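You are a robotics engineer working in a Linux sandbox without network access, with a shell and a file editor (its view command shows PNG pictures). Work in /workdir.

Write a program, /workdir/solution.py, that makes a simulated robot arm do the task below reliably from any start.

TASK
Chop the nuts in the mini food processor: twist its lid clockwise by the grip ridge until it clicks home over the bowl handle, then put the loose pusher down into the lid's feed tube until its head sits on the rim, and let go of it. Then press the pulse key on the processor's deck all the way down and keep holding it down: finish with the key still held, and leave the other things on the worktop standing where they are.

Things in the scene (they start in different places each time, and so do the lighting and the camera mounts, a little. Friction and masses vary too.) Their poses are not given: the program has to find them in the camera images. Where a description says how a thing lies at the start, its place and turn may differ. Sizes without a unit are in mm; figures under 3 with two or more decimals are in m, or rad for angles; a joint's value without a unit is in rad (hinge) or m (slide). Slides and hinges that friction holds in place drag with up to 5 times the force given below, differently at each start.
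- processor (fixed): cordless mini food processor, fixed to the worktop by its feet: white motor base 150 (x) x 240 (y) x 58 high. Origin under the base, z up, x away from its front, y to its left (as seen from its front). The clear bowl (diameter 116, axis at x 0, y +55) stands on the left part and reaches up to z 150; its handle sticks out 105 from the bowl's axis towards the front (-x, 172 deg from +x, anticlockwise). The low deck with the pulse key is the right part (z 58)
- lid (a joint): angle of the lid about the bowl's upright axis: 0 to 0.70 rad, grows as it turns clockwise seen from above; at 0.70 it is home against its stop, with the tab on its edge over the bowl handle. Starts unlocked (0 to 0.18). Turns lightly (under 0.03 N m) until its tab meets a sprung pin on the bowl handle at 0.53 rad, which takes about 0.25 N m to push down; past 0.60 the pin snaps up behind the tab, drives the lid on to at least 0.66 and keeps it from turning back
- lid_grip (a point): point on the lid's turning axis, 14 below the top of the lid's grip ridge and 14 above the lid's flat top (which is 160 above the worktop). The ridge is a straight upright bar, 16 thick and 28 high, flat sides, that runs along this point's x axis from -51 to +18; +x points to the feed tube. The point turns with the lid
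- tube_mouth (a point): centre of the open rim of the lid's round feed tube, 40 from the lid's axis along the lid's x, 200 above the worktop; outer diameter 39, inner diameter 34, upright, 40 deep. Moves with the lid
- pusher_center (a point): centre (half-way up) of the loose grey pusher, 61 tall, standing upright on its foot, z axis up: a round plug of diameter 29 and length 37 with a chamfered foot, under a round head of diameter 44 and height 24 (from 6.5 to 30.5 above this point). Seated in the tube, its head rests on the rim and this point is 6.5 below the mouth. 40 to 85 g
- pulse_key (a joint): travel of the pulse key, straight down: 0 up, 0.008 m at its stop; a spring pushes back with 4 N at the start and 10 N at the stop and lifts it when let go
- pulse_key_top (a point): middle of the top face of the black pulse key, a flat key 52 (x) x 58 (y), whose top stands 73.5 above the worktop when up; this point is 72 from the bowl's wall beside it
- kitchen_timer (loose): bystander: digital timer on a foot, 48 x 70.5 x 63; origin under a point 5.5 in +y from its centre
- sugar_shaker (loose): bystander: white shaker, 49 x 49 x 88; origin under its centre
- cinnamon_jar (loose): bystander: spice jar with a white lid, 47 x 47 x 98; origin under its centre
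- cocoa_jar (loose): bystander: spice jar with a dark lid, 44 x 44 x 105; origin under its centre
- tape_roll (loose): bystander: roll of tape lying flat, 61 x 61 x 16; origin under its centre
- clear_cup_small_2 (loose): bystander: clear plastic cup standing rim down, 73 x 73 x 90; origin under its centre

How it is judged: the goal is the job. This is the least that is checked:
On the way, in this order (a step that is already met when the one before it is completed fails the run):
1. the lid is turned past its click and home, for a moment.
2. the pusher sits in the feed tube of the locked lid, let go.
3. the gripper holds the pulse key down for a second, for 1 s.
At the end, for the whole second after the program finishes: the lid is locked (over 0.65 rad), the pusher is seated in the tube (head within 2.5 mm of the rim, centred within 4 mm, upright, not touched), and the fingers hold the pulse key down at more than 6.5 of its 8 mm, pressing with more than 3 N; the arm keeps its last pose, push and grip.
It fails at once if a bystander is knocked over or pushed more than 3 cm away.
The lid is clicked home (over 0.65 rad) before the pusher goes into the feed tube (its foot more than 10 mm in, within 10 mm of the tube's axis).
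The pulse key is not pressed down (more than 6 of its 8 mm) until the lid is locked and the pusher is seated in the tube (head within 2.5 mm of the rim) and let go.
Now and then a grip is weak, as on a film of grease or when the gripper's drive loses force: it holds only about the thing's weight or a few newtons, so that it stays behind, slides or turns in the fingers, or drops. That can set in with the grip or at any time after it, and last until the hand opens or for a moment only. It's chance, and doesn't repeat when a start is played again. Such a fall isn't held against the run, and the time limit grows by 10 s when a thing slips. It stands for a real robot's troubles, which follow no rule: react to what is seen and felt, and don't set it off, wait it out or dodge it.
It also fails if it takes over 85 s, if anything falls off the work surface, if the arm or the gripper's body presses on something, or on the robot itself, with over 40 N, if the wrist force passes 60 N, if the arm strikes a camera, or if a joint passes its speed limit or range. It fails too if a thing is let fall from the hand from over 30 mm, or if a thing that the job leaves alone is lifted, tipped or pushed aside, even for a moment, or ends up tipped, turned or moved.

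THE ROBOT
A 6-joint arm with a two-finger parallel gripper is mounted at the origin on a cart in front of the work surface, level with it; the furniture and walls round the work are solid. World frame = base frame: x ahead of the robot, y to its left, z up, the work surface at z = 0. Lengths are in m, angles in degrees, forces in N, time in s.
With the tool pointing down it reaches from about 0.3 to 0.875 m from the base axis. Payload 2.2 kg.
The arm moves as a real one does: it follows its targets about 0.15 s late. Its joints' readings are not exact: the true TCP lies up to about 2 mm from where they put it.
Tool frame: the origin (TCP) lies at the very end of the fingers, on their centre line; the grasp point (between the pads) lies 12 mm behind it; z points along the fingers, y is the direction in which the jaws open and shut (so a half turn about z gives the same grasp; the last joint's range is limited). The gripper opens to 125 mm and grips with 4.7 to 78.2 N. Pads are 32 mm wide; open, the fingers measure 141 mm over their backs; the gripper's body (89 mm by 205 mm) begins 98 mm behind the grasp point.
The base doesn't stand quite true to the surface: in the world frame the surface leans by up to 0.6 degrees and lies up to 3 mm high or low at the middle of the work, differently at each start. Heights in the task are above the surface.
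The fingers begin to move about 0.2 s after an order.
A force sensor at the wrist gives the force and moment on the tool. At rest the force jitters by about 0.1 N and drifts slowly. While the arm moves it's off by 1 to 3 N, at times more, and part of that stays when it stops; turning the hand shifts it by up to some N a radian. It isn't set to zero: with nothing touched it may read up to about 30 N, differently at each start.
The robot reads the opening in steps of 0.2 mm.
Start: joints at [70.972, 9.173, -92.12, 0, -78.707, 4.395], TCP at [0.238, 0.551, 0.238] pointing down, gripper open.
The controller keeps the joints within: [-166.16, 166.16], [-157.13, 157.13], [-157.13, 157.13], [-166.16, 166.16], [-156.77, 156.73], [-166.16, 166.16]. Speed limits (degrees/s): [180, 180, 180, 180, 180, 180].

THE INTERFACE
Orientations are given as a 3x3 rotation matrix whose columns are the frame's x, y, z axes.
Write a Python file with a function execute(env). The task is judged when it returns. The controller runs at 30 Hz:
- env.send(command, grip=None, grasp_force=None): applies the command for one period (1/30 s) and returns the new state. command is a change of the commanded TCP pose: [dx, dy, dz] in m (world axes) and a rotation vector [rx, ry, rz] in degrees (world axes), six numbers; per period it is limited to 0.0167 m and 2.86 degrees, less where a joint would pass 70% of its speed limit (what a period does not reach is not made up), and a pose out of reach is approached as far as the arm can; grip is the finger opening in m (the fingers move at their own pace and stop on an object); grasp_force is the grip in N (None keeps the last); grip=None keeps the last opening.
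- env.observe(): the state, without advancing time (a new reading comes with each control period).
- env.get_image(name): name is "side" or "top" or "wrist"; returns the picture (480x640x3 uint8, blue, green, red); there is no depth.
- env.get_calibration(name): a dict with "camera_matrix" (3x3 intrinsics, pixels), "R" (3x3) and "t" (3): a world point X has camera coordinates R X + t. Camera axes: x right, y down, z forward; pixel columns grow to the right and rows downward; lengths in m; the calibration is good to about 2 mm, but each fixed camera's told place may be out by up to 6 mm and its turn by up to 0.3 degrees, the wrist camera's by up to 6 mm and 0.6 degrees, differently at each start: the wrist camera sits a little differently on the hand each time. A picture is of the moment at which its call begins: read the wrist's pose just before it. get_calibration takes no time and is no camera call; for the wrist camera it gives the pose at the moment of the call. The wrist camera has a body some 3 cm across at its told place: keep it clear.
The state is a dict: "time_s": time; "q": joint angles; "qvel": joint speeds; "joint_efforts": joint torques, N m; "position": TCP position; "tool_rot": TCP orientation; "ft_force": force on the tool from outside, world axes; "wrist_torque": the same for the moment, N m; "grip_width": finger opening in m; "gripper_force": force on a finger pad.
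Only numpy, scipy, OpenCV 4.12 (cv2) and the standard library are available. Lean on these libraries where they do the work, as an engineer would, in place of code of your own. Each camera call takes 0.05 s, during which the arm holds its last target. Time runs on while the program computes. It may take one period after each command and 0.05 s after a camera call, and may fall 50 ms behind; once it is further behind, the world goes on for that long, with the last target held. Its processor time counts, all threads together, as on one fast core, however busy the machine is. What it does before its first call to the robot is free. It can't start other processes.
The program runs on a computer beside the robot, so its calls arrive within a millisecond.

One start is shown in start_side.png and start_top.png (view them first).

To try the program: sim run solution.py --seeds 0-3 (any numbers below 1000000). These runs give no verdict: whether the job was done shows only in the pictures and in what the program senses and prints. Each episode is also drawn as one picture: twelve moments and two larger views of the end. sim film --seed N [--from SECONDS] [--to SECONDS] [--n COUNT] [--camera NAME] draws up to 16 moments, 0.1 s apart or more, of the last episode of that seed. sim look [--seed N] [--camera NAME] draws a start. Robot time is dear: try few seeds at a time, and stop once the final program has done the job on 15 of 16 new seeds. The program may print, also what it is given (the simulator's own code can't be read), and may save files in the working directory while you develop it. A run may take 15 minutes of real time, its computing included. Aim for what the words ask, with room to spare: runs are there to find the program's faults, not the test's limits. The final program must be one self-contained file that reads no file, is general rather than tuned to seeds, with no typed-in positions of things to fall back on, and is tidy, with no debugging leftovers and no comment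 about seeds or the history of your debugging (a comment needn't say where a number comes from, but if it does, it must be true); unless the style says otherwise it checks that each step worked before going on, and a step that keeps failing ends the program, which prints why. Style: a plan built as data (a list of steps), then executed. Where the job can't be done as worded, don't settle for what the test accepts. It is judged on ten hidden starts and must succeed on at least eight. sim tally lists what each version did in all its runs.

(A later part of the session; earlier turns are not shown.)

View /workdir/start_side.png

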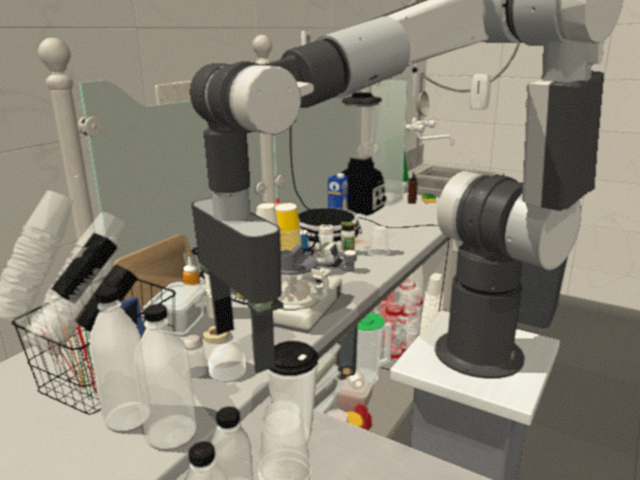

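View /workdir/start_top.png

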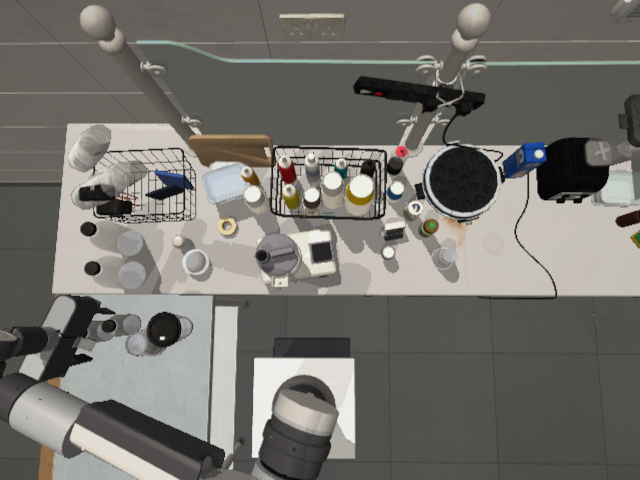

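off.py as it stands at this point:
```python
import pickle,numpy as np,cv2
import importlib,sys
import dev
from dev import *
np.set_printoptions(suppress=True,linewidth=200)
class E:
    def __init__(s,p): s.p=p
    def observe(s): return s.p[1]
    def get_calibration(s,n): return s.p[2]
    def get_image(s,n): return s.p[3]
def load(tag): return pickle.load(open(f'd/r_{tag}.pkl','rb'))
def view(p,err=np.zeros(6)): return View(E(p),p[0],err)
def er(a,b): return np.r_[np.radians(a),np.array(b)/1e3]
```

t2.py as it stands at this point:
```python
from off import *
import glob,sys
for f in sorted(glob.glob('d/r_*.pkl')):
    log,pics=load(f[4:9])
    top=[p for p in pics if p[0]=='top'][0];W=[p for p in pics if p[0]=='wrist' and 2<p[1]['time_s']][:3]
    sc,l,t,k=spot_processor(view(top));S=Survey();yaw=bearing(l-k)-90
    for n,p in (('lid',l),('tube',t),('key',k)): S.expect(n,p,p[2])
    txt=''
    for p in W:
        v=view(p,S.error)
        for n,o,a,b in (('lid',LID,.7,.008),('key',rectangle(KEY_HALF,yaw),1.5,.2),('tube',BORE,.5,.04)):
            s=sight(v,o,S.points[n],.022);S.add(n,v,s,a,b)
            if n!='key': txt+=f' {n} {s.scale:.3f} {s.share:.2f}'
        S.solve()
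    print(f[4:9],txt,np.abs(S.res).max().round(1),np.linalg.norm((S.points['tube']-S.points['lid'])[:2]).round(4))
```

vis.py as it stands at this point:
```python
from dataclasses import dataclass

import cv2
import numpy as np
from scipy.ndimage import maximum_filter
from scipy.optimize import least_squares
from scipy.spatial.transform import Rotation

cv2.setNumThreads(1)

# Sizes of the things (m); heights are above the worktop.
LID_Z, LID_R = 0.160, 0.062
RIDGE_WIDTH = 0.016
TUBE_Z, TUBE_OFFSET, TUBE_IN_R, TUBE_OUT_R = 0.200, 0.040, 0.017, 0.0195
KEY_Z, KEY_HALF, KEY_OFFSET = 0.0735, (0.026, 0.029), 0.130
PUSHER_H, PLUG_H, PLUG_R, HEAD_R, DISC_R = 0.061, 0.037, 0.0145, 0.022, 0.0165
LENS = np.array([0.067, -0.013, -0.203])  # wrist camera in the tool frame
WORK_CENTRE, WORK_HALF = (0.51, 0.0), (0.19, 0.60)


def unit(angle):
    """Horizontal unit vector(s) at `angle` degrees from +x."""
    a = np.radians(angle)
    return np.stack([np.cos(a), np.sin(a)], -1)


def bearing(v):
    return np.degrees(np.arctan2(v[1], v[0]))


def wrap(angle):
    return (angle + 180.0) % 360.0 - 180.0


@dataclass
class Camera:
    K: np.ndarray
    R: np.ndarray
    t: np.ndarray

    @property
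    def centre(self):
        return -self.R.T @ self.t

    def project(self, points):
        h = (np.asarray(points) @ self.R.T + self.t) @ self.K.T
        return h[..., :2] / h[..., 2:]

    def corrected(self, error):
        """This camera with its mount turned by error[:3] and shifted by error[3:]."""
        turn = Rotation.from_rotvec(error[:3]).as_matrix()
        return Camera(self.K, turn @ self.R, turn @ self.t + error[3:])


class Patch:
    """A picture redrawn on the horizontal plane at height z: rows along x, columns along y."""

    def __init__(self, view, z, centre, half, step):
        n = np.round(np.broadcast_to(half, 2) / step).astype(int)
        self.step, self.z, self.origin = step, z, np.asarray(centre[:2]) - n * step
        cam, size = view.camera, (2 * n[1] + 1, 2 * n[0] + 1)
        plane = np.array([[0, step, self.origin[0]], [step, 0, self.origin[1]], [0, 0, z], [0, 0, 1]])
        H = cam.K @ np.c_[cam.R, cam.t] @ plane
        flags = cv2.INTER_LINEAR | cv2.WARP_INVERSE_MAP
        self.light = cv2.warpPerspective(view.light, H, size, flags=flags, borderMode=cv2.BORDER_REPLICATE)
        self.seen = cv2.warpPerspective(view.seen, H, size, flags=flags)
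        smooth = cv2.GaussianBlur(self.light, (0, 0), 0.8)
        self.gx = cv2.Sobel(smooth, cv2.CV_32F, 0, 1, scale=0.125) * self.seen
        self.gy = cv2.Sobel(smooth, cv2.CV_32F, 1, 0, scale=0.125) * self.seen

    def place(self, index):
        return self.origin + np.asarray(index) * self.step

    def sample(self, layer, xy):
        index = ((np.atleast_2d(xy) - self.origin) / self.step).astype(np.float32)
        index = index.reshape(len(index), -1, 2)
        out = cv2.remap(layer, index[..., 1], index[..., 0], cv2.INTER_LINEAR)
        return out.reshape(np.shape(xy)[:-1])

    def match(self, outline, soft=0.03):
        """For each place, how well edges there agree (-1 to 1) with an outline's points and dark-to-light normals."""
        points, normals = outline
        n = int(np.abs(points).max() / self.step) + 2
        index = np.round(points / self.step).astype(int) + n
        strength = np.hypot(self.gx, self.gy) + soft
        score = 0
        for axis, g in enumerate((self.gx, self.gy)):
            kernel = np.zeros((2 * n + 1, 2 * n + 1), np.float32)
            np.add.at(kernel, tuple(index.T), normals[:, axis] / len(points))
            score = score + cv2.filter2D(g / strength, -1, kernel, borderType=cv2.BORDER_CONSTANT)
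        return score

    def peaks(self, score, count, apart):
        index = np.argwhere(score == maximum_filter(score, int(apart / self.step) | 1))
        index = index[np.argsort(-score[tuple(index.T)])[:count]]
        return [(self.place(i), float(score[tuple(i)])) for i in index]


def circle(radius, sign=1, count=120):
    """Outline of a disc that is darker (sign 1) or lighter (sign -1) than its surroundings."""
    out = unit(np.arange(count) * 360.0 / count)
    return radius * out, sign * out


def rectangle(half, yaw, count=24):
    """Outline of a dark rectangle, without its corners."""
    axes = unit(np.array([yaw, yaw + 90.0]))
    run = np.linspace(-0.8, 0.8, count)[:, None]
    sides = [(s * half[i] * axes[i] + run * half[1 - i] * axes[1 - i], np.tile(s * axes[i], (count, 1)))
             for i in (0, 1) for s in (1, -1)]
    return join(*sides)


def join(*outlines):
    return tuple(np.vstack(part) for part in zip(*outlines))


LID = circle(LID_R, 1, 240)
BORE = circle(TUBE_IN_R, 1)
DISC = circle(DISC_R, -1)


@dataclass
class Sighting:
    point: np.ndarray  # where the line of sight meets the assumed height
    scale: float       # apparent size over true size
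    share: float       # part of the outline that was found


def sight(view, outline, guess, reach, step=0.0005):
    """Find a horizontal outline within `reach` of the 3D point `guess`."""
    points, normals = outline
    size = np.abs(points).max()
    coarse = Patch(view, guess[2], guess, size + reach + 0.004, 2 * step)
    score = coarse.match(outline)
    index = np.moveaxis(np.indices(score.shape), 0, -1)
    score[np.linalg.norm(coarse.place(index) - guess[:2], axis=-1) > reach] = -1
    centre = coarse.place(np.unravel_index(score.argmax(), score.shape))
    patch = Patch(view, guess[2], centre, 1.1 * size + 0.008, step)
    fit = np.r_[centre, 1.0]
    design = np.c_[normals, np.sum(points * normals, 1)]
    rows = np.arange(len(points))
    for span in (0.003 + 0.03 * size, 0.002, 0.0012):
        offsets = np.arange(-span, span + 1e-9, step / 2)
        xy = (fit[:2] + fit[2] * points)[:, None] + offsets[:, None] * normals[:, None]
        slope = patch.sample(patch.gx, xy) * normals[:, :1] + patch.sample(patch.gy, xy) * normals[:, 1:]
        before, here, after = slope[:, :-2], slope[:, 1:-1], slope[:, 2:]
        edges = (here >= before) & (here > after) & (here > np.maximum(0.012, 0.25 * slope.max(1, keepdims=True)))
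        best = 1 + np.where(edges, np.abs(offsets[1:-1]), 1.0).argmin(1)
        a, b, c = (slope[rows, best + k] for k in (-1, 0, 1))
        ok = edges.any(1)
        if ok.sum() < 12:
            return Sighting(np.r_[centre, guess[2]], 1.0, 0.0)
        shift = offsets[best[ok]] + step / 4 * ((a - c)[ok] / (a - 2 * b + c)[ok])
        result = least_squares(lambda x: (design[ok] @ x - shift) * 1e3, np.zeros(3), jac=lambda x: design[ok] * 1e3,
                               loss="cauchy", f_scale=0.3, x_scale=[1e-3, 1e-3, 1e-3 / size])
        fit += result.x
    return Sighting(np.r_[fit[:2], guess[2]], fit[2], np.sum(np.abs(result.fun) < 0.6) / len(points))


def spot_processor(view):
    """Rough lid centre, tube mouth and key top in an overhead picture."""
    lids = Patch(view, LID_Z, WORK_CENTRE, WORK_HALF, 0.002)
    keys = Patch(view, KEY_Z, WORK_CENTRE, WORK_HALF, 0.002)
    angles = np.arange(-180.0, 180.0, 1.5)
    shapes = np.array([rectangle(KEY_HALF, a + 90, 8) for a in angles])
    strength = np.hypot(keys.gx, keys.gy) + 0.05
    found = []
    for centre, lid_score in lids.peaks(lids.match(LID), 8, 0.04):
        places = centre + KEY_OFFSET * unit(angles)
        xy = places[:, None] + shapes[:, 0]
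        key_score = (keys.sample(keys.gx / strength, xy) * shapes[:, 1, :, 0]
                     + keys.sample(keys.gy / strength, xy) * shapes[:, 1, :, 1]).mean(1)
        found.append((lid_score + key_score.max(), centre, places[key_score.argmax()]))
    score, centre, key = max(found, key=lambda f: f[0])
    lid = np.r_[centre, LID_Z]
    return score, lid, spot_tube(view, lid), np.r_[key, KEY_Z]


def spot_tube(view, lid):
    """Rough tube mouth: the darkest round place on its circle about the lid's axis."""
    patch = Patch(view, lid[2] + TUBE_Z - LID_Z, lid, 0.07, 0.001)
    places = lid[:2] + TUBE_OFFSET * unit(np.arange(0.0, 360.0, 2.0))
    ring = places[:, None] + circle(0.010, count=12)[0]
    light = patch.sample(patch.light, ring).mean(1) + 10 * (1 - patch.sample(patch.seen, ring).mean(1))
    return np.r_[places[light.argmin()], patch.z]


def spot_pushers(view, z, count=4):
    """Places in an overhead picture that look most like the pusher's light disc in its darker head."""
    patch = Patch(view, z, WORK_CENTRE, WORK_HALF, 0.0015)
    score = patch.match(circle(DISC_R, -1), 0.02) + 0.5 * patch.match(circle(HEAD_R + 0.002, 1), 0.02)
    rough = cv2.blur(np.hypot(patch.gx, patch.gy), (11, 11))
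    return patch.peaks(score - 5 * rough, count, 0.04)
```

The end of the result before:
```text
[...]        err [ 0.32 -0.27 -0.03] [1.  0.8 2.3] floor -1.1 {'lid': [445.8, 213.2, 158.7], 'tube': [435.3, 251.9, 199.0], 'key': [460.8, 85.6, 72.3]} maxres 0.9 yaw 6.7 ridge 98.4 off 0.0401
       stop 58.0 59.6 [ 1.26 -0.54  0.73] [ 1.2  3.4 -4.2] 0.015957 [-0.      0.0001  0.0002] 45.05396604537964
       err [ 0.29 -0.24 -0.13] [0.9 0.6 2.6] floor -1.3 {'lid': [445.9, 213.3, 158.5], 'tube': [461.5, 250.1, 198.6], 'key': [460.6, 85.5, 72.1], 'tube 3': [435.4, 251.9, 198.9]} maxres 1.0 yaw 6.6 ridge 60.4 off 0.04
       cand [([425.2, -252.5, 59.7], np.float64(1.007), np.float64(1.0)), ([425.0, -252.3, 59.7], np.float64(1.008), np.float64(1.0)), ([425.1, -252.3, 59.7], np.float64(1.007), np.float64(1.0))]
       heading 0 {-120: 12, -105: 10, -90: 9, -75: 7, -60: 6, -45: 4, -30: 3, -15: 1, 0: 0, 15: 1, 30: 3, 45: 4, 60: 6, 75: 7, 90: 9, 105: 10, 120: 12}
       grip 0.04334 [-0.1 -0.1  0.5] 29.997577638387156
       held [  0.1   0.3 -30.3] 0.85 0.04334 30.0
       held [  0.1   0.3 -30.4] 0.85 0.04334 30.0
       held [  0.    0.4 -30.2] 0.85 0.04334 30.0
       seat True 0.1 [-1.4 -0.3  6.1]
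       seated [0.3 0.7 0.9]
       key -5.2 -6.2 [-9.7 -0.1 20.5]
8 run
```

```bash
cd /workdir; cat > drop.py <<'E'


def _execute(env):
    job = Job(env); arm = job.arm
    for step in (job.find_processor, job.survey_processor, job.find_pusher, job.grasp_pusher): step()
    frac = (abs(arm.position[1]) * 1e4) % 1
    import time
    n = [int(8 + frac * 55)]
    def until():
        n[0] -= 1
        if n[0] == 0: arm.tick(grip=0.048)
        if n[0] == -7: print('released at', arm.position.round(3))
        return n[0] < -12
    if not arm.glide([*arm.p[:2], 0.25], speed=.25, until=until):
        arm.glide(np.r_[job.points['tube'][:2], .25], hand_down(60), until=until)
    arm.tick(grip=0.1); arm.wait(.5); job.look()
    arm.rise(0.35); arm.go(*job.parked)
    now = View(env, 'top')
    a, b = (Patch(v, 0.03, WORK_CENTRE, WORK_HALF, 0.003) for v in (job.overhead, now))
    d = cv2.GaussianBlur(a.light - b.light, (0, 0), 4)
    c = a.peaks(d, 3, 0.08); print(c)
    xy = c[0][0]
    for offset in ((0.06, 0.04), (0.06, 0.0), (0.02, 0.0)): job.look_from(xy + offset, 0.31, 0)
    job.look_from(xy, 0.25, 0)
    job.dump()
E
python3 - <<'E'
s=open('rec.py').read()
open('dropdev.py','w').write(''.join(open(f).read() for f in ('vis.py','base.py','job.py'))+s+open('drop.py').read())
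E
sim run dropdev.py --seeds 200-207 | grep -e seed -e tag -e released -e array -e err -e Err | cut -c1-260
```

```text
seed 200: ran (32.37 s, 0.17 s of it while the program computed)
    tag 71649
       err [ 0.21 -0.2   0.01] [-2.3  0.1  0.9] floor -0.5 {'lid': [490.8, 178.1, 159.4], 'tube': [496.0, 217.9, 199.7], 'key': [464.0, 53.9, 72.9]} maxres 0.8 yaw -12.2 ridge 94.7 off 0.0401
    released at [ 0.444 -0.149  0.251]
    [(array([ 0.432, -0.117]), 0.42270639538764954), (array([ 0.699, -0.579]), 0.019812434911727905), (array([ 0.645, -0.489]), 0.014840492978692055)]
       err [-0.04 -0.12 -0.13] [-2.6 -1.2  0.9] floor -0.6 {'lid': [490.9, 178.0, 159.3], 'tube': [496.1, 217.7, 199.5], 'key': [463.9, 53.8, 72.7], 'pusher': [415.0, -349.1, 60.3]} maxres 1.3 yaw -12.3 ridge 94.8 off 0.0401
seed 201: ran (31.47 s, 0.17 s of it while the program computed)
    tag 88127
       err [0.   0.06 0.24] [-1.2  0.5  2.8] floor -1.4 {'lid': [441.3, 147.3, 158.4], 'tube': [436.2, 186.8, 198.8], 'key': [441.2, 20.1, 72.0]} maxres 1.0 yaw -0.0 ridge 97.3 off 0.0399
    released at [ 0.469 -0.158  0.25 ]
    [(array([ 0.474, -0.09 ]), 0.4027169942855835), (array([ 0.684, -0.6  ]), 0.017101654782891273), (array([0.615, 0.594]), 0.014485941268503666)]
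       err [-0.11  0.34  0.55] [-3.  -0.   3.1] floor -1.6 {'lid': [441.5, 147.4, 158.3], 'tube': [436.3, 186.9, 198.5], 'key': [442.0, 20.3, 71.7], 'pusher': [469.3, -161.9, 58.9]} maxres 1.6 yaw 0.2 ridge 97.3 off 0.0398
seed 202: ran (32.98 s, 0.18 s of it while the program computed)
    tag 44242
       err [-0.16  0.    0.12] [-3.   3.5  2.9] floor -1.2 {'lid': [485.1, 89.6, 158.1], 'tube': [478.1, 129.1, 199.5], 'key': [484.5, -38.6, 72.3]} maxres 1.7 yaw -0.2 ridge 100.3 off 0.0401
    released at [ 0.475 -0.397  0.15 ]
    [(array([ 0.429, -0.315]), 0.47452297806739807), (array([ 0.483, -0.411]), 0.05688812956213951), (array([ 0.69, -0.6 ]), 0.01945948228240013)]
       err [-0.21  0.25  0.2 ] [-4.4  3.4  3.2] floor -1.3 {'lid': [485.2, 89.7, 158.1], 'tube': [478.3, 129.2, 199.2], 'key': [484.7, -38.4, 72.1], 'pusher': [475.0, -396.9, 58.7]} maxres 1.6 yaw -0.2 ridge 100.3 off 0.0401
seed 203: ran (31.5 s, 0.2 s of it while the program computed)
    tag 42529
       err [ 0.24 -0.09  0.15] [0.2 1.8 3.1] floor -1.4 {'lid': [483.2, 78.2, 158.1], 'tube': [485.4, 118.5, 199.0], 'key': [460.0, -47.6, 71.9]} maxres 1.9 yaw -10.5 ridge 97.3 off 0.0403
    released at [ 0.467 -0.2    0.162]
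    [(array([ 0.417, -0.177]), 0.5263033509254456), (array([0.606, 0.375]), 0.01805664412677288), (array([0.453, 0.444]), 0.017624061554670334)]
       err [ 0.13 -0.03  0.09] [0.  1.3 2.9] floor -1.4 {'lid': [483.2, 78.2, 158.1], 'tube': [485.5, 118.4, 199.1], 'key': [460.0, -47.5, 72.0], 'pusher': [468.0, -200.9, 60.7]} maxres 1.7 yaw -10.5 ridge 97.3 off 0.0402
seed 204: ran (31.43 s, 0.2 s of it while the program computed)
    tag 43597
       err [-0.03 -0.12  0.1 ] [-2.2  1.7  0.6] floor -0.1 {'lid': [452.8, 81.7, 159.8], 'tube': [441.9, 120.2, 200.0], 'key': [473.9, -43.9, 73.3]} maxres 0.8 yaw 9.5 ridge 96.2 off 0.04
    released at [ 0.41  -0.201  0.13 ]
    [(array([ 0.414, -0.21 ]), 0.05044009909033775), (array([0.654, 0.6  ]), 0.014758403412997723), (array([ 0.699, -0.453]), 0.012109941802918911)]
       err [-0.32  0.   -0.09] [-2.7  0.2  0.4] floor -0.2 {'lid': [452.9, 81.5, 159.7], 'tube': [442.2, 120.0, 199.9], 'key': [473.7, -44.0, 73.1], 'pusher': [410.1, -201.1, 61.3]} maxres 1.1 yaw 9.4 ridge 96.3 off 0.0399
seed 205: ran (31.6 s, 0.2 s of it while the program computed)
    tag 05719
       err [0.05 0.03 0.21] [-3.5 -3.1 -1.7] floor 0.6 {'lid': [480.3, 108.8, 160.6], 'tube': [484.5, 148.9, 200.7], 'key': [452.4, -15.7, 74.0]} maxres 1.0 yaw -12.6 ridge 96.5 off 0.0403
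    released at [ 0.482 -0.18   0.249]
    [(array([ 0.567, -0.171]), 0.32698309421539307), (array([ 0.462, -0.003]), 0.016640951856970787), (array([0.699, 0.411]), 0.015890467911958694)]
       err [-0.13  0.23  0.37] [-4.7 -4.  -1.8] floor 0.5 {'lid': [480.4, 108.7, 160.6], 'tube': [484.6, 148.8, 200.6], 'key': [453.0, -15.6, 73.9], 'pusher': [482.3, -182.2, 62.7]} maxres 1.2 yaw -12.5 ridge 96.5 off 0.0402
seed 206: ran (34.12 s, 0.22 s of it while the program computed)
    tag 03835
       err [ 0.15 -0.04  0.06] [-1.  -1.6  2.9] floor -1.8 {'lid': [439.5, -31.6, 158.2], 'tube': [433.3, 8.1, 198.2], 'key': [442.6, -159.2, 71.6]} maxres 0.7 yaw 1.4 ridge 97.5 off 0.0403
    released at [ 0.571 -0.369  0.138]
    [(array([ 0.459, -0.309]), 0.5348325967788696), (array([ 0.579, -0.381]), 0.048268046230077744), (array([ 0.675, -0.531]), 0.006961036939173937)]
       err [-0.1   0.09 -0.1 ] [-1.6 -3.   2.6] floor -1.8 {'lid': [439.7, -31.8, 158.1], 'tube': [433.6, 7.9, 198.2], 'key': [442.4, -159.1, 71.6], 'pusher': [570.5, -368.7, 60.4]} maxres 1.2 yaw 1.2 ridge 97.5 off 0.0402
seed 207: ran (31.94 s, 0.17 s of it while the program computed)
    tag 96012
       err [ 0.34 -0.23  0.2 ] [-3.6 -2.5 -1.7] floor 0.6 {'lid': [472.6, 69.6, 160.9], 'tube': [469.8, 109.7, 200.6], 'key': [478.1, -57.4, 73.9]} maxres 5.4 yaw 2.5 ridge 91.5 off 0.0403
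    released at [ 0.456 -0.14   0.251]
    [(array([ 0.441, -0.18 ]), 0.49024054408073425), (array([0.699, 0.432]), 0.015006023459136486), (array([ 0.663, -0.435]), 0.014441035687923431)]
       err [ 0.06 -0.12  0.24] [-4.3 -3.9 -2. ] floor 0.7 {'lid': [472.7, 69.5, 160.9], 'tube': [469.9, 109.5, 200.7], 'key': [478.5, -57.5, 73.9], 'pusher': [448.5, -252.1, 63.0]} maxres 6.0 yaw 2.6 ridge 91.5 off 0.0402
seed 200 drawn, picture: /workdir/pics/film_32_200.png
seed 201 drawn, picture: /workdir/pics/film_32_201.png
seed 202 drawn, picture: /workdir/pics/film_32_202.png
seed 203 drawn, picture: /workdir/pics/film_32_203.png
seed 204 drawn, picture: /workdir/pics/film_32_204.png
seed 205 drawn, picture: /workdir/pics/film_32_205.png
seed 206 drawn, picture: /workdir/pics/film_32_206.png
seed 207 drawn, picture: /workdir/pics/film_32_207.png
```

```bash
cd /workdir; python3 - <<'E'
from off import *
o=[]
for t in '71649 88127 44242 42529 43597 05719 03835 96012'.split():
    log,pics=load(t);o.append(pics[-1][3][:360,80:560])
cv2.imwrite('d/a.png',np.vstack([np.hstack(o[:4]),np.hstack(o[4:])]))
log,pics=load('96012')
cv2.imwrite('d/b.png',np.hstack([p[3] for p in pics[1:4]]))
E
python3 t2.py
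```

View /workdir/d/a.png

View /workdir/d/b.png

```text
03835  lid 0.991 0.74 tube 0.974 1.00 lid 0.992 0.78 tube 0.981 1.00 lid 0.995 0.83 tube 0.986 1.00 0.7 0.0403
05719  lid 1.008 0.75 tube 0.993 0.98 lid 1.000 0.80 tube 0.988 0.96 lid 0.998 0.83 tube 0.987 0.93 0.9 0.0403
06648  lid 0.993 0.79 tube 0.982 0.99 lid 0.994 0.87 tube 0.988 1.00 lid 0.996 0.87 tube 0.991 1.00 0.7 0.0401
07947  lid 1.006 0.79 tube 1.058 0.66 lid 0.997 0.89 tube 0.989 1.00 lid 0.996 0.85 tube 0.989 0.98 1.7 0.0398
11332  lid 1.010 0.88 tube 1.003 1.00 lid 0.997 0.87 tube 0.994 1.00 lid 0.997 0.84 tube 0.994 1.00 1.3 0.0397
11664  lid 1.004 0.80 tube 0.991 1.00 lid 0.997 0.79 tube 0.990 1.00 lid 0.997 0.78 tube 0.987 0.79 1.0 0.04
18744  lid 1.009 0.80 tube 0.999 0.97 lid 1.002 0.85 tube 0.994 0.97 lid 0.998 0.80 tube 0.999 1.00 0.8 0.04
32657  lid 0.994 0.79 tube 0.975 1.00 lid 0.996 0.88 tube 0.984 1.00 lid 0.996 0.90 tube 0.986 1.00 0.9 0.0401
38902  lid 0.999 0.81 tube 0.985 1.00 lid 0.996 0.87 tube 0.988 0.97 lid 0.996 0.83 tube 0.991 0.86 1.2 0.0398
42529  lid 0.989 0.75 tube 1.025 0.72 lid 0.992 0.79 tube 0.982 0.97 lid 0.996 0.85 tube 0.983 1.00 1.9 0.0403
43597  lid 1.003 0.79 tube 0.988 1.00 lid 0.996 0.83 tube 0.989 0.99 lid 0.998 0.84 tube 0.987 1.00 0.5 0.04
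43957  lid 1.010 0.78 tube 1.002 1.00 lid 0.998 0.82 tube 0.991 0.97 lid 0.999 0.83 tube 0.988 0.93 0.9 0.0399
44242  lid 0.992 0.78 tube 1.036 0.72 lid 0.992 0.86 tube 0.979 1.00 lid 0.994 0.81 tube 0.975 0.87 1.7 0.0401
50067  lid 0.985 0.85 tube 0.972 1.00 lid 0.994 0.88 tube 0.984 0.99 lid 0.994 0.86 tube 0.986 1.00 0.9 0.04
56844  lid 1.001 0.75 tube 0.990 1.00 lid 0.997 0.84 tube 0.990 1.00 lid 0.997 0.81 tube 0.991 1.00 0.9 0.0401
71649  lid 1.000 0.75 tube 0.984 1.00 lid 0.996 0.84 tube 0.986 1.00 lid 0.996 0.81 tube 0.988 1.00 0.8 0.0401
79968  lid 0.999 0.80 tube 0.984 1.00 lid 0.995 0.84 tube 0.985 1.00 lid 0.996 0.85 tube 0.991 1.00 0.7 0.0401
84660  lid 1.010 0.86 tube 0.998 0.97 lid 1.000 0.85 tube 0.995 1.00 lid 0.999 0.85 tube 0.995 1.00 1.0 0.0402
86559  lid 0.991 0.74 tube 0.968 1.00 lid 0.993 0.80 tube 0.981 0.99 lid 0.996 0.86 tube 0.988 1.00 1.1 0.0401
88127  lid 0.992 0.84 tube 0.977 1.00 lid 0.995 0.88 tube 0.985 1.00 lid 0.995 0.84 tube 0.986 0.97 1.0 0.0399
96012  lid 1.012 0.77 tube 0.990 1.00 lid 0.999 0.86 tube 0.987 1.00 lid 0.998 0.91 tube 0.988 0.94 5.4 0.0403
97292  lid 1.015 0.73 tube 1.005 0.98 lid 1.001 0.85 tube 0.996 0.99 lid 0.999 0.85 tube 0.995 1.00 1.1 0.0398
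```

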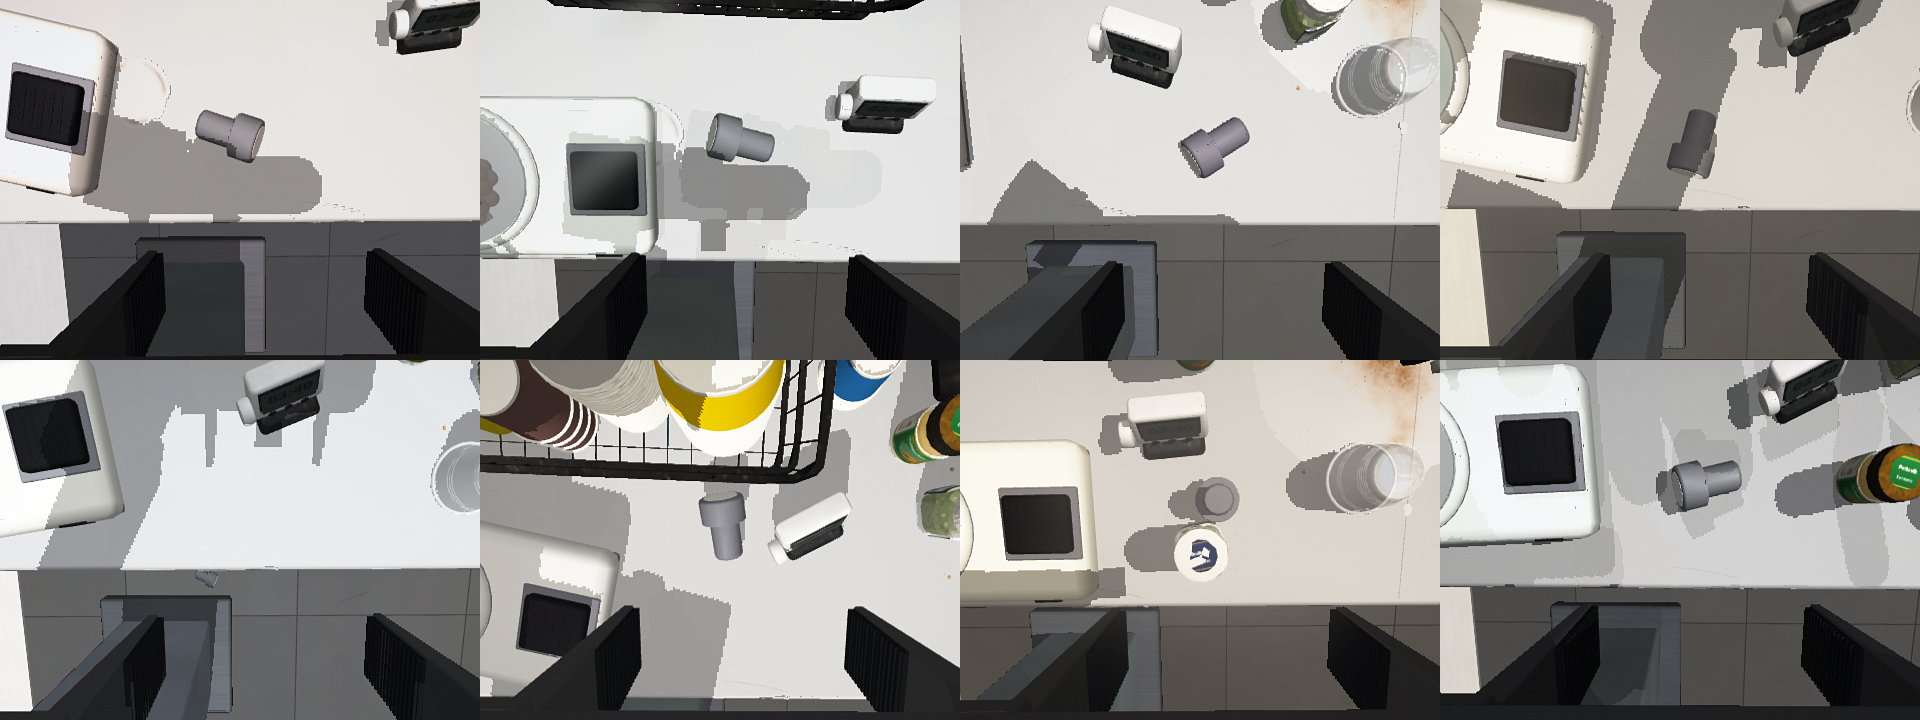

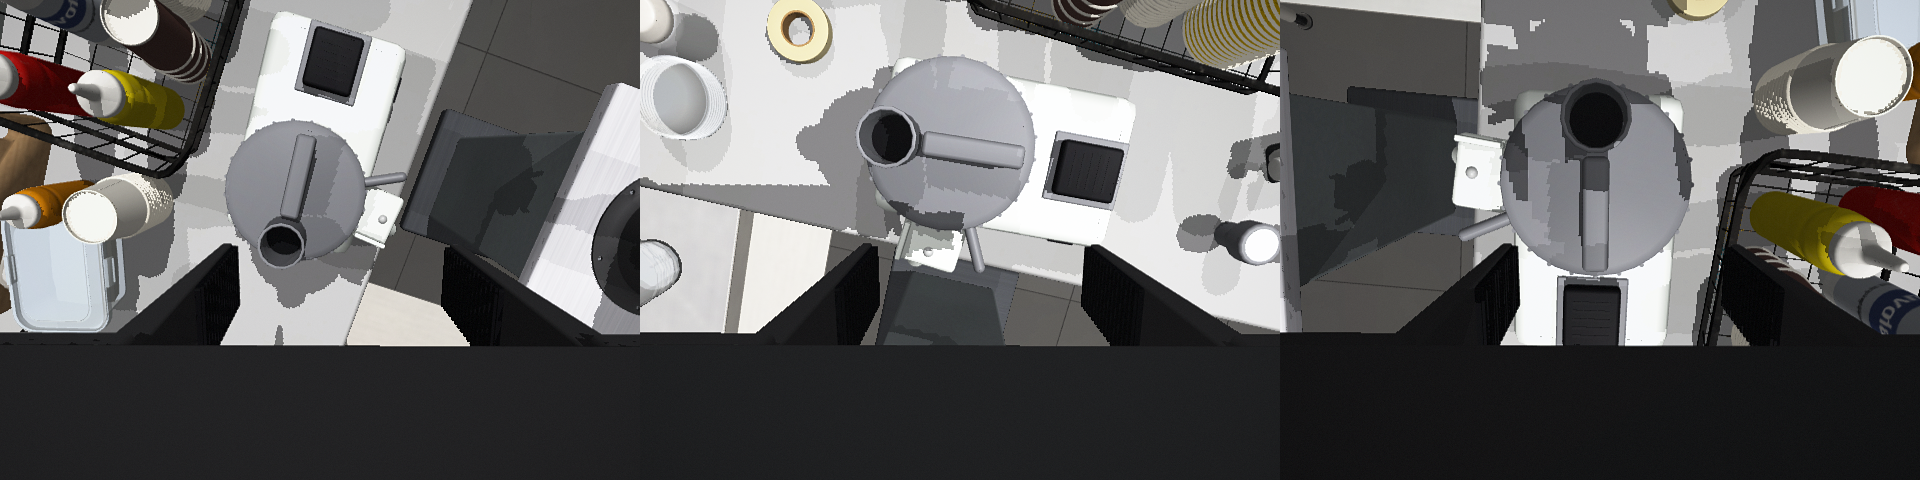

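```bash
cd /workdir; python3 - <<'E'
s=open('vis.py').read()
s=s.replace("from scipy.optimize import least_squares","from scipy.optimize import least_squares, minimize")
old=s[s.index("def sight("):s.index("def spot_processor")]
new='''def sight(view, outline, guess, reach):
    """Find a horizontal outline within `reach` of the 3D point `guess`."""
    size = np.abs(outline[0]).max()
    patch = Patch(view, guess[2], guess, size + reach + 0.004, 0.001)
    score = patch.match(outline)
    index = np.moveaxis(np.indices(score.shape), 0, -1)
    score[np.linalg.norm(patch.place(index) - guess[:2], axis=-1) > reach] = -1
    peaks = patch.peaks(score, 3, 0.003)
    fits = [fit_outline(Patch(view, guess[2], xy, 1.1 * size + 0.008, 0.0005), outline, xy)
            for xy, value in peaks if value >= min(peaks[0][1], 0.7 * peaks[0][1])]
    return max(fits, key=lambda fit: fit.merit)


def fit_outline(patch, outline, centre):
    """Shift and scale an outline onto the edges nearest to it."""
    points, normals = outline
    size, rows = np.abs(points).max(), np.arange(len(points))
    design = 1e3 * np.c_[normals, np.sum(points * normals, 1)]
    fit = np.r_[centre, 1.0]
    for span in (0.003 + 0.03 * size, 0.002, 0.0012):
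        offsets = np.arange(-span, span + 1e-9, patch.step / 2)
        xy = (fit[:2] + fit[2] * points)[:, None] + offsets[:, None] * normals[:, None]
        slope = patch.sample(patch.gx, xy) * normals[:, :1] + patch.sample(patch.gy, xy) * normals[:, 1:]
        before, here, after = slope[:, :-2], slope[:, 1:-1], slope[:, 2:]
        edges = (here >= before) & (here > after) & (here > np.maximum(0.012, 0.25 * slope.max(1, keepdims=True)))
        best, ok = 1 + np.where(edges, np.abs(offsets[1:-1]), 1.0).argmin(1), edges.any(1)
        if ok.sum() < 12:
            return Sighting(np.r_[centre, patch.z], 1.0, 0.0)
        a, b, c = (slope[rows, best + k][ok] for k in (-1, 0, 1))
        shift = offsets[best[ok]] + patch.step / 4 * (a - c) / (a - 2 * b + c)
        result = least_squares(lambda x: design[ok] @ x - 1e3 * shift, np.zeros(3), jac=lambda x: design[ok],
                               loss="cauchy", f_scale=0.3, x_scale=[1e-3, 1e-3, 1e-3 / size], ftol=1e-4)
        fit += result.x
    return Sighting(np.r_[fit[:2], patch.z], fit[2], np.sum(np.abs(result.fun) < 0.6) / len(points))


def lying_axis(azimuth):
    """Direction from foot to head of a pusher that lies on its side."""
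    tilt = np.radians(LYING_TILT)
    return np.r_[np.cos(tilt) * unit(azimuth), np.sin(tilt)]


def lying_outline(camera, head, azimuth):
    """Silhouette of a lying pusher, on the horizontal plane through `head`, the middle of its head."""
    axis, eye = lying_axis(azimuth), camera.centre - head
    side = np.cross(axis, eye)
    side /= np.linalg.norm(side)
    bulge = np.cross(axis, side)
    ahead = unit(azimuth)
    bulge *= np.sign((bulge[:2] - bulge[2] * eye[:2] / eye[2]) @ ahead)
    across = np.array([-ahead[1], ahead[0]])
    across *= np.sign(across @ side[:2])
    arc, foot = unit(np.linspace(-50, 50, 14)), HEAD_H / 2 - PUSHER_H
    parts = [(HEAD_H / 2 * axis + HEAD_R * arc @ [bulge, side], ahead),
             (foot * axis + (PLUG_R - 0.002) * arc @ [-bulge, side], -ahead)]
    for s in (1, -1):
        parts += [(np.outer(np.linspace(-0.009, 0.009, 12), axis) + s * HEAD_R * side, s * across),
                  (np.outer(np.linspace(foot + 0.004, -0.018, 14), axis) + s * PLUG_R * side, s * across),
                  (unit(s * np.linspace(50, 65, 4)) @ [-bulge, side] * HEAD_R - HEAD_H / 2 * axis, -ahead)]
    points, normals = join(*[(p, np.tile(n, (len(p), 1))) for p, n in parts])
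    return (eye + (points - eye) * (eye[2] / (eye[2] - points[:, 2:])))[:, :2], normals


def fit_lying(views, head, azimuth):
    """Refine a lying pusher's place and direction in several views; returns agreement, head, azimuth."""
    patches = [Patch(v, head[2], head, 0.07, 0.001) for v in views]
    outlines = [lying_outline(v.camera, head, azimuth) for v in views]

    def misfit(x):
        turn = unit(np.array([x[2], x[2] + 90.0]))
        return -np.mean([p.agreement(head[:2] + x[:2] / 1e3 + points @ turn, normals @ turn, 0.06)
                         for p, (points, normals) in zip(patches, outlines)])

    result = minimize(misfit, np.zeros(3), method="Nelder-Mead",
                      options=dict(initial_simplex=np.r_[np.zeros((1, 3)), np.diag([1.5, 1.5, 4])], xatol=0.1, fatol=0.01))
    return -result.fun, head + np.r_[result.x[:2] / 1e3, 0], azimuth + result.x[2]


def spot_lying(views, xy, support):
    """The best match for a pusher lying near xy on a surface at height `support`."""
    head = np.r_[xy, support + LYING_Z]
    patch = Patch(views[0], head[2], xy, 0.11, 0.002)
    rough = [(*patch.peaks(patch.match(lying_outline(views[0].camera, head, azimuth), 0.08), 1, 0.01)[0], azimuth)
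             for azimuth in range(0, 360, 10)]
    rough.sort(key=lambda r: -r[1])
    return max((fit_lying(views, np.r_[place, head[2]], azimuth) for place, _, azimuth in rough[:3]),
               key=lambda fit: fit[0])


'''
s=s.replace(old,new)
s=s.replace('''    share: float       # part of the outline that was found
''','''    share: float       # part of the outline that was found

    @property
    def merit(self):
        return self.share - 2 * abs(self.scale - 1)
''')
s=s.replace('''    def match(self''','''    def agreement(self, points, normals, soft):
        """How well the edges at `points` agree (-1 to 1) with dark-to-light `normals`."""
        gx, gy = self.sample(self.gx, points), self.sample(self.gy, points)
        return np.mean((gx * normals[..., 0] + gy * normals[..., 1]) / (np.hypot(gx, gy) + soft), -1)

    def match(self''')
s=s.replace('''"""For each place, how well edges there agree (-1 to 1) with an outline's points and dark-to-light normals."""''','''"""The agreement of an outline (points, normals) put at each place in turn."""''')
s=s.replace('''    strength = np.hypot(keys.gx, keys.gy) + 0.05
''','')
s=s.replace('''        xy = places[:, None] + shapes[:, 0]
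        key_score = (keys.sample(keys.gx / strength, xy) * shapes[:, 1, :, 0]
                     + keys.sample(keys.gy / strength, xy) * shapes[:, 1, :, 1]).mean(1)
''','''        key_score = keys.agreement(places[:, None] + shapes[:, 0], shapes[:, 1], 0.05)
''')
s=s.replace("LENS =","HEAD_H = PUSHER_H - PLUG_H\nLYING_TILT, LYING_Z = 12.0, 0.024  # a pusher on its side: slope of its axis (degrees), height of its head's middle\nLENS =")
open('vis.py','w').write(s)
E
cat vis.py base.py job.py rec.py > dev.py; python3 t2.py | tail -22; cat > t3.py <<'E'
from off import *
import time
C={'71649':([-.04,-.12,-.13],[-2.6,-1.2,.9],(.432,-.117),-.6),'88127':([-.11,.34,.55],[-3,0,3.1],(.474,-.09),-1.6),'44242':([-.21,.25,.2],[-4.4,3.4,3.2],(.429,-.315),-1.3),'42529':([.13,-.03,.09],[0,1.3,2.9],(.417,-.177),-1.4),'43597':([-.32,0,-.09],[-2.7,.2,.4],(.414,-.21),-.2),'05719':([-.13,.23,.37],[-4.7,-4,-1.8],(.567,-.171),.5),'03835':([-.1,.09,-.1],[-1.6,-3,2.6],(.459,-.309),-1.8),'96012':([.06,-.12,.24],[-4.3,-3.9,-2],(.441,-.18),.7)}
o=[]
for t,(a,b,xy,fl) in C.items():
    log,pics=load(t);V=[view(p,er(a,b)) for p in pics[-4:]];xy=np.array(xy);t0=time.time()
    R=[spot_lying([V[2],V[0],V[1]],xy,s+fl/1e3) for s in (0,.058,.16)]
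    sc,h,az=R[0];f=fit_lying(V[3:],h,az)
    T=[]
    for tilt in (0,6,9,12,15,18):
        dev.LYING_TILT=tilt;T.append(round(fit_lying(V,h,az)[0],2))
    dev.LYING_TILT=12
    print(t,round(time.time()-t0,2),[round(r[0],2) for r in R],(h*1e3).round(1),round(az,1),'|',round(f[0],2),(f[1]*1e3).round(1),round(f[2],1),np.array(T))
    im=V[3].image.copy();im=cv2.resize(im,None,fx=3,fy=3,interpolation=cv2.INTER_CUBIC)
    P=lying_outline(V[3].camera,h,az)[0]+h[:2]
    uv=V[3].camera.project(np.c_[P,np.full(len(P),h[2])])*3+1
    for u in uv: cv2.circle(im,tuple(u.astype(int).tolist()),1,(0,0,255),-1)
    c=uv.mean(0).astype(int);o.append(cv2.getRectSubPix(im,(360,360),(float(c[0]),float(c[1]))))
cv2.imwrite('d/a.png',np.vstack([np.hstack(o[:4]),np.hstack(o[4:])]))
E
python3 t3.py
```

View /workdir/d/a.png

```text
03835  lid 0.991 0.74 tube 0.974 1.00 lid 0.992 0.78 tube 0.981 1.00 lid 0.995 0.83 tube 0.986 1.00 4.3 0.0403
05719  lid 1.008 0.75 tube 0.993 0.98 lid 1.000 0.80 tube 0.988 0.96 lid 0.998 0.83 tube 0.987 0.93 5.3 0.0403
06648  lid 0.993 0.79 tube 0.982 0.99 lid 0.994 0.87 tube 0.988 1.00 lid 0.996 0.87 tube 0.991 1.00 0.7 0.0401
07947  lid 1.006 0.79 tube 0.955 0.64 lid 1.000 0.89 tube 0.994 1.00 lid 0.998 0.85 tube 1.002 0.99 19.4 0.0391
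11332  lid 1.010 0.88 tube 1.003 1.00 lid 0.997 0.87 tube 0.994 1.00 lid 0.997 0.84 tube 0.994 1.00 1.3 0.0397
11664  lid 1.004 0.80 tube 0.991 1.00 lid 0.997 0.79 tube 0.990 1.00 lid 0.997 0.78 tube 0.987 0.79 1.0 0.04
18744  lid 1.009 0.80 tube 0.999 0.97 lid 1.002 0.85 tube 0.994 0.97 lid 0.998 0.80 tube 0.999 1.00 0.8 0.04
32657  lid 0.994 0.79 tube 0.975 1.00 lid 0.996 0.88 tube 0.984 1.00 lid 0.996 0.90 tube 0.986 1.00 0.9 0.0401
38902  lid 0.999 0.81 tube 0.985 1.00 lid 0.996 0.87 tube 0.988 0.97 lid 0.996 0.83 tube 0.991 0.86 1.2 0.0398
42529  lid 0.989 0.75 tube 1.025 0.72 lid 0.992 0.79 tube 0.982 0.97 lid 0.996 0.83 tube 0.983 1.00 1.9 0.0403
43597  lid 1.003 0.79 tube 0.988 1.00 lid 0.996 0.83 tube 0.989 0.99 lid 0.998 0.84 tube 0.987 1.00 0.5 0.04
43957  lid 1.010 0.78 tube 1.002 1.00 lid 0.998 0.82 tube 0.991 0.97 lid 0.999 0.82 tube 0.987 0.93 2.9 0.0399
44242  lid 0.992 0.78 tube 1.036 0.72 lid 0.992 0.86 tube 0.979 1.00 lid 0.994 0.81 tube 0.971 0.88 1.7 0.0401
50067  lid 0.985 0.85 tube 0.972 1.00 lid 0.994 0.88 tube 0.984 0.99 lid 0.994 0.86 tube 0.986 1.00 0.9 0.04
56844  lid 1.001 0.75 tube 0.990 1.00 lid 0.997 0.84 tube 0.990 1.00 lid 0.997 0.81 tube 0.991 1.00 0.9 0.0401
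71649  lid 1.000 0.75 tube 0.984 1.00 lid 0.996 0.84 tube 0.986 1.00 lid 0.996 0.81 tube 0.987 1.00 0.8 0.0401
79968  lid 0.999 0.80 tube 0.984 1.00 lid 0.995 0.84 tube 0.985 1.00 lid 0.996 0.85 tube 0.991 1.00 1.0 0.0401
84660  lid 1.010 0.86 tube 0.998 0.97 lid 1.000 0.85 tube 0.995 1.00 lid 0.999 0.85 tube 0.995 1.00 1.0 0.0402
86559  lid 0.991 0.74 tube 0.968 1.00 lid 0.993 0.80 tube 0.981 0.99 lid 0.996 0.85 tube 0.989 1.00 5.4 0.0402
88127  lid 0.992 0.84 tube 0.977 1.00 lid 0.995 0.88 tube 0.985 1.00 lid 0.995 0.84 tube 0.986 0.97 1.0 0.0399
96012  lid 1.012 0.77 tube 0.990 1.00 lid 0.999 0.86 tube 0.987 1.00 lid 0.998 0.91 tube 0.988 0.94 5.4 0.0403
97292  lid 1.015 0.73 tube 1.005 0.98 lid 1.001 0.85 tube 0.996 0.99 lid 1.000 0.84 tube 0.995 1.00 4.1 0.0399
71649 0.35 [np.float64(0.78), np.float64(0.34), np.float64(0.08)] [ 436.9 -123.2   23.4] 251.6 | 0.79 [ 436.9 -122.9   23.4] 251.9 [0.7  0.73 0.78 0.78 0.77 0.74]
88127 0.35 [np.float64(0.77), np.float64(0.36), np.float64(0.25)] [482.2 -89.4  22.4] 77.2 | 0.8 [482.2 -89.4  22.4] 76.7 [0.6  0.76 0.77 0.77 0.76 0.74]
44242 0.36 [np.float64(0.77), np.float64(0.34), np.float64(0.16)] [ 425.4 -315.4   22.7] 122.4 | 0.8 [ 424.8 -315.    22.7] 122.1 [0.67 0.74 0.77 0.77 0.77 0.75]
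42529 0.35 [np.float64(0.7), np.float64(0.32), np.float64(0.23)] [ 401.4 -183.9   22.6] 164.5 | 0.7 [ 401.2 -184.    22.6] 164.6 [0.67 0.69 0.71 0.7  0.67 0.64]
43597 0.36 [np.float64(0.38), np.float64(0.29), np.float64(0.16)] [ 512.5 -270.1   23.8] 289.9 | 0.49 [ 508.9 -272.    23.8] 285.1 [0.35 0.34 0.4  0.36 0.35 0.4 ]
05719 0.36 [np.float64(0.63), np.float64(0.42), np.float64(0.36)] [ 560.3 -172.5   24.5] 9.3 | 0.7 [ 560.1 -172.7   24.5] 9.1 [0.58 0.62 0.64 0.65 0.64 0.63]
03835 0.36 [np.float64(0.44), np.float64(0.3), np.float64(0.16)] [ 510.4 -262.8   22.2] 106.2 | 0.43 [ 512.  -260.8   22.2] 101.1 [0.4  0.41 0.42 0.41 0.41 0.4 ]
96012 0.36 [np.float64(0.73), np.float64(0.29), np.float64(0.22)] [ 453.2 -189.8   24.7] 103.7 | 0.74 [ 453.2 -190.    24.7] 103.6 [0.63 0.69 0.72 0.73 0.72 0.7 ]
```

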